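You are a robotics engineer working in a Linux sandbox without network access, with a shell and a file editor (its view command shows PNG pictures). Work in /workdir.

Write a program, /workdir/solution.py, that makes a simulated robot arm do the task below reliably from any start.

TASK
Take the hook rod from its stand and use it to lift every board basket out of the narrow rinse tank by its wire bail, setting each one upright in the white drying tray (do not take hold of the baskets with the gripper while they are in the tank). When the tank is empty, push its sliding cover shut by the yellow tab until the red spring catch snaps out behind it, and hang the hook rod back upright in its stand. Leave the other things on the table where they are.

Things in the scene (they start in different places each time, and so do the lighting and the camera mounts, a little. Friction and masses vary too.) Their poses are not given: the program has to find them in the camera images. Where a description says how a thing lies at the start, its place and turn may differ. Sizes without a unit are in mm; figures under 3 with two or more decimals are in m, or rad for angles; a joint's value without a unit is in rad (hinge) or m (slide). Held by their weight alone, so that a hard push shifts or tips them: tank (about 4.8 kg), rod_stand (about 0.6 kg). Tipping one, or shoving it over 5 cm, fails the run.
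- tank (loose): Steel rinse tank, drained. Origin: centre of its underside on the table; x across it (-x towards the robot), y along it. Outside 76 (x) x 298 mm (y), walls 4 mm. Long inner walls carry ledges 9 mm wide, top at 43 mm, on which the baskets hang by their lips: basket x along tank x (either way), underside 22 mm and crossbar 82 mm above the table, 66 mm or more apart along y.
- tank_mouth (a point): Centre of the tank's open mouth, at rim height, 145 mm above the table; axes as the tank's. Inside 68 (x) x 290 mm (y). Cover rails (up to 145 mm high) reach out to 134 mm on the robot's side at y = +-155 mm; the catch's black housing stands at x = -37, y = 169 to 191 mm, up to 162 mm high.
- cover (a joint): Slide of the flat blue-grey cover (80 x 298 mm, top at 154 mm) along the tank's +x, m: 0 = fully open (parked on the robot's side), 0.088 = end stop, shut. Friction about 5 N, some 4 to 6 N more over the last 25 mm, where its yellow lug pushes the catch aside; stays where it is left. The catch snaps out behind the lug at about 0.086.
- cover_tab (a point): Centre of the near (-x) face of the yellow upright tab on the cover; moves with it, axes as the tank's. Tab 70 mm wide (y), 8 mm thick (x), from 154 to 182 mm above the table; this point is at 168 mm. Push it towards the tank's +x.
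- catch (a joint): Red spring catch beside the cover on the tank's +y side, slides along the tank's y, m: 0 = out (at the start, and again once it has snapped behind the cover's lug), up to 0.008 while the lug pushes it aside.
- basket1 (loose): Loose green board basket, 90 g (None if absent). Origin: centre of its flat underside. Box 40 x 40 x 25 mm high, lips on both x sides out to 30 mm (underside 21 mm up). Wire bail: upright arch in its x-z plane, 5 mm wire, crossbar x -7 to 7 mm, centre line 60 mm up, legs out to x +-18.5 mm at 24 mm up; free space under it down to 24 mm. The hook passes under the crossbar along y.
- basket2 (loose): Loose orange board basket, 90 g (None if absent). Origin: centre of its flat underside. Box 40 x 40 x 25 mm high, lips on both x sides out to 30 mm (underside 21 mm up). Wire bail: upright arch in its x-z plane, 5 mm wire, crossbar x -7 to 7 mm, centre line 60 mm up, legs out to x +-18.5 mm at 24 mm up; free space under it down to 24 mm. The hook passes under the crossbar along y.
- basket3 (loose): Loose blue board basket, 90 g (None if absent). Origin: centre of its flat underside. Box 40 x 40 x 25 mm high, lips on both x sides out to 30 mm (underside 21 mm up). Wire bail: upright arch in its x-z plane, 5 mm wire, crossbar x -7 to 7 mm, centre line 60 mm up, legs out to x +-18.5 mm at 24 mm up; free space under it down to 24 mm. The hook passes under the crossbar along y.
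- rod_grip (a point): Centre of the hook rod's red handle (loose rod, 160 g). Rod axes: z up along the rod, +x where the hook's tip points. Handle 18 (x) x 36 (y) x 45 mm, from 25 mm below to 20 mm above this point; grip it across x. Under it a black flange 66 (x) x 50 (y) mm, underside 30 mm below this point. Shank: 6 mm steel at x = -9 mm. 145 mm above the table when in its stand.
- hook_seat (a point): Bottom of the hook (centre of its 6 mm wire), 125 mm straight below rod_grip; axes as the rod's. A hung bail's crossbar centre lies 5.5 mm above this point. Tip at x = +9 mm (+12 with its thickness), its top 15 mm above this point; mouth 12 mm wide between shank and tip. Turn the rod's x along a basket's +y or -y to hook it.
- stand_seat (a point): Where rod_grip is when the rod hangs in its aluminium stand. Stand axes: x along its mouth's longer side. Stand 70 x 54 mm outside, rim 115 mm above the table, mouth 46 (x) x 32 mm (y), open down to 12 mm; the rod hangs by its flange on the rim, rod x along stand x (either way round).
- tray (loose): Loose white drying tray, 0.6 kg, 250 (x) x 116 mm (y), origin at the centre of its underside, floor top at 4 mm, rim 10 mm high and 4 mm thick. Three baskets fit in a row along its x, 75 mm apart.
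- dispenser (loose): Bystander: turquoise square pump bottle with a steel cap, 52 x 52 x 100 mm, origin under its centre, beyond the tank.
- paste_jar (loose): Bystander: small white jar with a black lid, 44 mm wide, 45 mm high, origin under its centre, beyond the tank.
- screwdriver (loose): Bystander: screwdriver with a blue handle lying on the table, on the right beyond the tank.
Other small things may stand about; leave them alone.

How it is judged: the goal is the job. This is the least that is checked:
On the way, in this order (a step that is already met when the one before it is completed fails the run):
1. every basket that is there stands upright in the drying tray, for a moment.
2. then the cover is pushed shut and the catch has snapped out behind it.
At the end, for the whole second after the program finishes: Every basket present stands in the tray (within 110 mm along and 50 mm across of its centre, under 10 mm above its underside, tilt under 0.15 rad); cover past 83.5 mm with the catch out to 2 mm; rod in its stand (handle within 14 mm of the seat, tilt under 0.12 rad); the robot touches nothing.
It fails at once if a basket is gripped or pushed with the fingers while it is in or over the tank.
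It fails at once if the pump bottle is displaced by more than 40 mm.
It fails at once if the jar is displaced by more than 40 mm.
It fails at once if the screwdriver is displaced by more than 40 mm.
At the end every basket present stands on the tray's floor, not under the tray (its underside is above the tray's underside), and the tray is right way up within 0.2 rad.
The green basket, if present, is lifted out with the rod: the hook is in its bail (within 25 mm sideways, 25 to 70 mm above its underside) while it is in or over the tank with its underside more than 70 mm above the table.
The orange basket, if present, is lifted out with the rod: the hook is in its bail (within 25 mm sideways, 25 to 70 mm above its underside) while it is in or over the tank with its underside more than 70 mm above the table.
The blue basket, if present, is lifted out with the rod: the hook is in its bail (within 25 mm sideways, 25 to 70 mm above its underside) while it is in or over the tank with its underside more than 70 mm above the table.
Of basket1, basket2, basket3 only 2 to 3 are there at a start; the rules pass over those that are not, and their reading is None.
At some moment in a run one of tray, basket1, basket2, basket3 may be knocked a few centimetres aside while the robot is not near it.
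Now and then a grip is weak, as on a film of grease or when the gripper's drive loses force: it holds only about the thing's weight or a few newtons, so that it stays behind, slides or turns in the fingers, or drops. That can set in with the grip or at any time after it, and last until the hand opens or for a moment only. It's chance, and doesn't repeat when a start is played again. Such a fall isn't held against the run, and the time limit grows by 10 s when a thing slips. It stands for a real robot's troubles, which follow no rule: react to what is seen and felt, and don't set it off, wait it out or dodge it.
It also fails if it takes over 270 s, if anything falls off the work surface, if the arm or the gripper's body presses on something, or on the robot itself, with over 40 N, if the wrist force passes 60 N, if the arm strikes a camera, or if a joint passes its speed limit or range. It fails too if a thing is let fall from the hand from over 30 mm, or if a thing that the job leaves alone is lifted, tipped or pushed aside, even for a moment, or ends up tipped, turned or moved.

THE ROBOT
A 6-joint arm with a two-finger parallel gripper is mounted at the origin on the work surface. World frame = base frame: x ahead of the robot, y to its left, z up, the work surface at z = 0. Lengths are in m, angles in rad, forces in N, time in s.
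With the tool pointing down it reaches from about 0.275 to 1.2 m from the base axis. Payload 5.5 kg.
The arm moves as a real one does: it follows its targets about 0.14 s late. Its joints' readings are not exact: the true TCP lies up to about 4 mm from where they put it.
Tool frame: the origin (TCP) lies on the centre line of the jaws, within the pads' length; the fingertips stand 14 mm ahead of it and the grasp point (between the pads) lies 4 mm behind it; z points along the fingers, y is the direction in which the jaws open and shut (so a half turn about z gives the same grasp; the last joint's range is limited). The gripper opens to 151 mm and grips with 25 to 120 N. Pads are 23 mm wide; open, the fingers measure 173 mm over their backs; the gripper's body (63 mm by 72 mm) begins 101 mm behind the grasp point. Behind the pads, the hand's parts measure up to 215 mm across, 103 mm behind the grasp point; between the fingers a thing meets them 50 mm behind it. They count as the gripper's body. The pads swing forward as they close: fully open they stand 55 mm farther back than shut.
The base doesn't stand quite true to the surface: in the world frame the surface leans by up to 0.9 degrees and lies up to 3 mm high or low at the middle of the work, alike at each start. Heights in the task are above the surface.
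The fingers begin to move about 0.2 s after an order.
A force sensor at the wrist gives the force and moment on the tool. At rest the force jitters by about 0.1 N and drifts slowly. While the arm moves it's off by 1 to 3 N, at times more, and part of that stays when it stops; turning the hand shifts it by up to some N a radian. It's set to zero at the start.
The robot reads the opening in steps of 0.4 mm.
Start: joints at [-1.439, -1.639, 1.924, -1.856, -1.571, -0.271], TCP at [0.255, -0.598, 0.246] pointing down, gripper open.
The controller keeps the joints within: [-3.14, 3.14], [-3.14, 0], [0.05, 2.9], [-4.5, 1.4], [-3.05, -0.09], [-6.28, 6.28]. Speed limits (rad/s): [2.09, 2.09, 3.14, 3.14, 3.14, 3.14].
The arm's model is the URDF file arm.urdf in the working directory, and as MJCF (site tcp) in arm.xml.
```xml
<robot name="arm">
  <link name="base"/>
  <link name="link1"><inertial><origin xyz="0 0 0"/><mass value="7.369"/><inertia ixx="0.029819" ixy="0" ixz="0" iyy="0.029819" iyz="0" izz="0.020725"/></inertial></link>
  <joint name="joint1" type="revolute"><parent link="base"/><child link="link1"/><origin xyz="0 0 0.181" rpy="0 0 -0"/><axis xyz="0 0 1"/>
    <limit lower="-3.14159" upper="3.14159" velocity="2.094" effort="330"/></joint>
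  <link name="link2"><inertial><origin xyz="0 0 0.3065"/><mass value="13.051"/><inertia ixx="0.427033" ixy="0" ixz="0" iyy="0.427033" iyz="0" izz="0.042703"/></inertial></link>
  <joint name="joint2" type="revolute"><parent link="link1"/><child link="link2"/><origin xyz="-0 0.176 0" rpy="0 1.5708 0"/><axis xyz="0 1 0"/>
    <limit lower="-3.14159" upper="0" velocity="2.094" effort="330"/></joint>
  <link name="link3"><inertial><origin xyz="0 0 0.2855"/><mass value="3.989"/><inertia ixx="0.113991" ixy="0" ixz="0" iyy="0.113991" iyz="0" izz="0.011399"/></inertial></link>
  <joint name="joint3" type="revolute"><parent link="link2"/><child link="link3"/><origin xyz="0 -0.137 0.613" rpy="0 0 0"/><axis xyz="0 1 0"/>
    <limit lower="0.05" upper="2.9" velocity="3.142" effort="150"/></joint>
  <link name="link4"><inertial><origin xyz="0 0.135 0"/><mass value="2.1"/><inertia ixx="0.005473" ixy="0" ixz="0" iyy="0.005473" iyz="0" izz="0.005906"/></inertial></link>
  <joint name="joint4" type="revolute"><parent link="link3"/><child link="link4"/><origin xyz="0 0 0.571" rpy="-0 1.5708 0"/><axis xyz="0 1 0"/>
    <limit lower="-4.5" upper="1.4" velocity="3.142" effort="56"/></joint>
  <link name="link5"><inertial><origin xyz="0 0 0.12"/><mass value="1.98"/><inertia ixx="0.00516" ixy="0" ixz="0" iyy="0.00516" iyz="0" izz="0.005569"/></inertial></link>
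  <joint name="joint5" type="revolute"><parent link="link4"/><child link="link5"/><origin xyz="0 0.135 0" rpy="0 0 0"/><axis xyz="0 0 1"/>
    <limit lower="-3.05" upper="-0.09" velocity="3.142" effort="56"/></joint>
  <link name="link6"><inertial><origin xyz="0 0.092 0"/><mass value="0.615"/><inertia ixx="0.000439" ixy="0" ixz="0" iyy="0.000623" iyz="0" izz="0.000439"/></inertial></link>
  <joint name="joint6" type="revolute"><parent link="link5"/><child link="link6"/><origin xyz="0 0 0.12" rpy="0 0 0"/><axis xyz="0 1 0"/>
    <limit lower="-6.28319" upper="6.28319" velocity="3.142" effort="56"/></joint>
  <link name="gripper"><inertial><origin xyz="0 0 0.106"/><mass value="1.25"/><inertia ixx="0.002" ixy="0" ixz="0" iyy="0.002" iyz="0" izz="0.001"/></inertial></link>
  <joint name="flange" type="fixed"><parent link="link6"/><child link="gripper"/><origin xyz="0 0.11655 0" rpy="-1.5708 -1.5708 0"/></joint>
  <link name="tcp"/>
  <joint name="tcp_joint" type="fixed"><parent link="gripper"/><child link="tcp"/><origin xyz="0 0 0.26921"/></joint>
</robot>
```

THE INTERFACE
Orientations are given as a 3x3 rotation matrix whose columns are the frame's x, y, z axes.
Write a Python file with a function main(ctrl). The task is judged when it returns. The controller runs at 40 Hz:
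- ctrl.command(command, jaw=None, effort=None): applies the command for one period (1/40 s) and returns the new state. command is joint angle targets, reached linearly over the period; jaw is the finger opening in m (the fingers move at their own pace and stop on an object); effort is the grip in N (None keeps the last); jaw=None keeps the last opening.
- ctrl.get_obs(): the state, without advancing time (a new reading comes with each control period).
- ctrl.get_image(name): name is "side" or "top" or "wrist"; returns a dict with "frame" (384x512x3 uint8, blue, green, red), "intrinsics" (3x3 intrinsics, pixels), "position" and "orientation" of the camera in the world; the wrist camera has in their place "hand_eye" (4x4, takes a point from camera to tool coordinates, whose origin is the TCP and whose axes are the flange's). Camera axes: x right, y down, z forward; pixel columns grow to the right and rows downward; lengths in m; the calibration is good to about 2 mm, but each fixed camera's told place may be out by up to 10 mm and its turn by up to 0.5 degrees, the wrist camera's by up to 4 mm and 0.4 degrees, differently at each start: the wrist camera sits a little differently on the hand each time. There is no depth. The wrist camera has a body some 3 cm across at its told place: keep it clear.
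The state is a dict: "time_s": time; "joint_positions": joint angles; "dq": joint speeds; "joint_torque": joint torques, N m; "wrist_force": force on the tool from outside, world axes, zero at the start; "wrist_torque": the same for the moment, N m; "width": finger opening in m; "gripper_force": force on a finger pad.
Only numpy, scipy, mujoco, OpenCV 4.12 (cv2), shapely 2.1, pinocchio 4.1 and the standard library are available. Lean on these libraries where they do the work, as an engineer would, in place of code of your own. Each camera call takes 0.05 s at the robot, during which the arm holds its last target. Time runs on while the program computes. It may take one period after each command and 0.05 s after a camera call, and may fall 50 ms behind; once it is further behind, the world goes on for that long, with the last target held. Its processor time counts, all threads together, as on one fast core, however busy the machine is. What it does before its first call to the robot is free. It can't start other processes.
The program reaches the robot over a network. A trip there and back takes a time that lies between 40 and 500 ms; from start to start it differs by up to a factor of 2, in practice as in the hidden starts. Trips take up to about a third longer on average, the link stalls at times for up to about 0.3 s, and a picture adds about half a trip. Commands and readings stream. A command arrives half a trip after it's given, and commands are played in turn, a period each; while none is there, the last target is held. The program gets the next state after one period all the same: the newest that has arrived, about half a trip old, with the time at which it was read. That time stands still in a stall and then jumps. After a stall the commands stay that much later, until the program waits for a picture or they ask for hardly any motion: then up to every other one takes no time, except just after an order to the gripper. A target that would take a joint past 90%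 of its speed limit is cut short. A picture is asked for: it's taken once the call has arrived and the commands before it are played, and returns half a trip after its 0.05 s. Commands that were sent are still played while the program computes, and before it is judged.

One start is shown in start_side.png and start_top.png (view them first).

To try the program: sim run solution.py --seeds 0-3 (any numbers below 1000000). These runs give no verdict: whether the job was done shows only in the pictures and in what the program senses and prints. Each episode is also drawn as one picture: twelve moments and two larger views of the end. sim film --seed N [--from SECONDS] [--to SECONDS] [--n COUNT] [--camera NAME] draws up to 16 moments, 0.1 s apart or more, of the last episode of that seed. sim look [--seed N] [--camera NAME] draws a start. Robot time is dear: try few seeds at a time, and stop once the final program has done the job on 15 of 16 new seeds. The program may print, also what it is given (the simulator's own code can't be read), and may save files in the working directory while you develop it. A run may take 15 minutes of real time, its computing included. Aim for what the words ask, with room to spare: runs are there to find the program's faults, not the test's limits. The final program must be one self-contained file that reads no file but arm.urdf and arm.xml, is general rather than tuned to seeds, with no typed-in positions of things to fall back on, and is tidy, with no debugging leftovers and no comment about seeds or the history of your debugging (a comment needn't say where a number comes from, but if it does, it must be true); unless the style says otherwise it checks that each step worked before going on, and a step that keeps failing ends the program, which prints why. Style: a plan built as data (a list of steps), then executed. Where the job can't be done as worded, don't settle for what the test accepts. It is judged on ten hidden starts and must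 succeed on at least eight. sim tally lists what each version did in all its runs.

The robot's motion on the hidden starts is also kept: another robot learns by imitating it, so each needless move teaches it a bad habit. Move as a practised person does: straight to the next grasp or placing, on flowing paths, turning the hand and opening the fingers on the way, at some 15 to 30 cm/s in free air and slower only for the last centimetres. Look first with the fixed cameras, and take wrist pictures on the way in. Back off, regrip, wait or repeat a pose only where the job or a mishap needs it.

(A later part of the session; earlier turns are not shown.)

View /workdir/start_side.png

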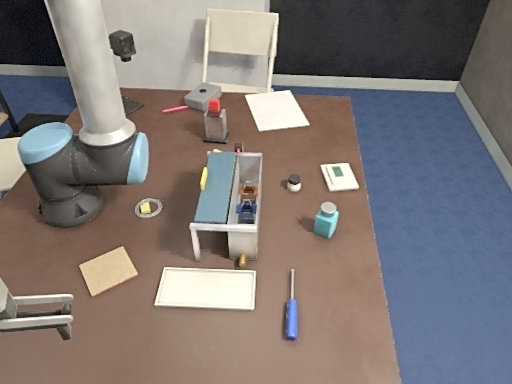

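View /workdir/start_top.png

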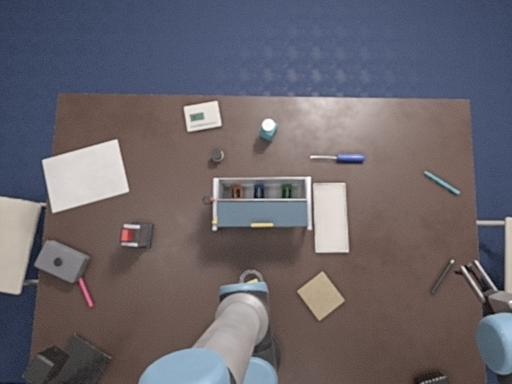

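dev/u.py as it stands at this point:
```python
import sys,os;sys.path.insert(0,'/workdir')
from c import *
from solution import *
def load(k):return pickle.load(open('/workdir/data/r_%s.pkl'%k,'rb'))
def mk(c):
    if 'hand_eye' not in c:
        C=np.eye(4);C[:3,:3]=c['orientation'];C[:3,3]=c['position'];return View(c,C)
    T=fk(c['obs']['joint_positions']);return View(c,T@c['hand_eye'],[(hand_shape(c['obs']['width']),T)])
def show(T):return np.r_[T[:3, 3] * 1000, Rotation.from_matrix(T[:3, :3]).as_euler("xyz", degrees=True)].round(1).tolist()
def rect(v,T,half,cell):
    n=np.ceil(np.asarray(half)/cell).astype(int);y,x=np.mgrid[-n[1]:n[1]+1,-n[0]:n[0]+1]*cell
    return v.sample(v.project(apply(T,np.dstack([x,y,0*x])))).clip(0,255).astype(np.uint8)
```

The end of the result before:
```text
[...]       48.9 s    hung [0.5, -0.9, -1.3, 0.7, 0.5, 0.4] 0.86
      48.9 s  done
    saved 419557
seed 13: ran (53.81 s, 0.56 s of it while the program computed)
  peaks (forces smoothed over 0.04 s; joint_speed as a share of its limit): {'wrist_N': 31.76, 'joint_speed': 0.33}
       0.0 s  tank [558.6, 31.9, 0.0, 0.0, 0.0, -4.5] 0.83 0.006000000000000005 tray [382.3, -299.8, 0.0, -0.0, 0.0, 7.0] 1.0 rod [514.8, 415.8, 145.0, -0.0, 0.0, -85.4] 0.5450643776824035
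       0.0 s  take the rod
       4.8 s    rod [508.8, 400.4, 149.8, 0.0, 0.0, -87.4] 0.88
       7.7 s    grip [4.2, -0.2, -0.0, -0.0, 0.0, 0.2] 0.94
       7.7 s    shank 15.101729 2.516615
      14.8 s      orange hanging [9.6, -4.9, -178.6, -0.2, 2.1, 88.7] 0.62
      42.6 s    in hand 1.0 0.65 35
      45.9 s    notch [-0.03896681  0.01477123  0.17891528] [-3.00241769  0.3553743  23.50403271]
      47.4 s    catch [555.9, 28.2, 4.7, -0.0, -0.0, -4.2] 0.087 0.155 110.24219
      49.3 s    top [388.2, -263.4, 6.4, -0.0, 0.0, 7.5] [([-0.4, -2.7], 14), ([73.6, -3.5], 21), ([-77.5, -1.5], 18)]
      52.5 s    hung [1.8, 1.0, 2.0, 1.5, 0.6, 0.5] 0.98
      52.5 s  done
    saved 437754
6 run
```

```bash
cd /workdir/dev; grep -A32 "^seed 10" ../log2.txt | tail -28; grep -A8 "^seed 8" ../log2.txt; python -c "
from u import *
L=lambda k,i:load(k)[0][i]['frame']
f=[L(413696,0),L(413696,3),L(430809,10),L(430809,11),L(410231,3),L(410231,6),L(419557,4),L(437754,4),L(419557,3)]
cv2.imwrite('../m.png',cv2.resize(np.vstack([np.hstack(f[:3]),np.hstack(f[3:6]),np.hstack(f[6:])]),None,fx=1.3,fy=1.3,interpolation=cv2.INTER_CUBIC))"
```

View /workdir/m.png

```text
       7.4 s    shank 8.811552 42.88506
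       7.4 s  lift the blue basket
       9.4 s    in hand 0.0 0.92 35
       9.4 s    cover [653.6, -102.2, 3.2, 0.0, -0.0, -4.9] 0.84
       9.4 s    tank [638.6, -100.5, 4.1, 0.0, -0.0, -5.5] 0.65 16.1
       9.4 s      green [4.6, -92.8, 22.0, -0.0, 0.0, 0.1] 11.4 0.29
       9.4 s      blue [5.3, 81.1, 22.0, 0.0, 0.0, -1.0] 13.3 0.97
      14.1 s  set down the blue basket
      14.5 s    in hand 0.0 0.77 35
      14.5 s      blue hanging [-12.3, -1.3, -179.3, 0.7, -0.2, 94.3] 0.9
      14.5 s    tray [567.5, -390.8, 4.0, -0.0, 0.0, -3.6] 1.0
      18.3 s    in hand 0.0 0.46 35
      18.3 s    tray [567.4, -389.5, 3.5, 0.0, -0.0, -3.5] 0.99
      18.3 s      blue standing [37.9, 5.1, 3.7, -0.1, -0.4, -1.8] 33.3 0.97
      18.3 s  lift the green basket
      19.7 s    in hand 0.0 0.89 35
      19.7 s    cover [652.1, -106.6, 2.6, -0.0, -0.0, -6.2] 0.6
      19.7 s    tank [643.0, -104.8, 2.1, -0.0, 0.0, -5.8] 0.82 9.2
      19.7 s      green [2.5, -98.6, 22.0, 0.0, 0.0, 0.0] 11.6 0.94
      23.9 s  set down the green basket
      24.2 s    in hand 0.0 0.74 35
      24.2 s      green hanging [-1.0, -2.5, -180.1, -1.0, 1.2, 88.2] 0.94
--
seed 10 drawn, picture: /workdir/pics/film_20_10.png
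seed 11 drawn, picture: /workdir/pics/film_20_11.png
seed 12 drawn, picture: /workdir/pics/film_20_12.png
seed 13 drawn, picture: /workdir/pics/film_20_13.png
6 run
seed 8: ran (19.83 s, 0.34 s of it while the program computed)
  peaks (forces smoothed over 0.04 s; joint_speed as a share of its limit): {'wrist_N': 5.95, 'joint_speed': 0.39}
  printed:
       0.0 s  survey the table
       0.0 s      green [2.0, -2.0, 22.0, 0.0, 0.0, -0.0] 11.7 1
       0.0 s      blue [2.0, 90.0, 22.0, 0.0, 0.0, -0.0] 6.2 1
       0.0 s  tank [597.5, 66.4, 0.0, 0.0, 0.0, 4.8] 0.96 0.0019999999999998908 tray [610.0, 16.7, 0.0, 0.0, 0.0, -85.2] 1.0 rod [442.3, -437.1, 145.0, -0.0, -0.0, 61.1] 0.8670212765957447
       0.0 s  take the rod
       1.9 s    rod [445.3, -429.5, 145.9, -0.0, 0.0, 60.5] 0.92
--
seed 8 drawn, picture: /workdir/pics/film_20_8.png
seed 9 drawn, picture: /workdir/pics/film_20_9.png
seed 10 drawn, picture: /workdir/pics/film_20_10.png
seed 11 drawn, picture: /workdir/pics/film_20_11.png
seed 12 drawn, picture: /workdir/pics/film_20_12.png
seed 13 drawn, picture: /workdir/pics/film_20_13.png
6 run
```

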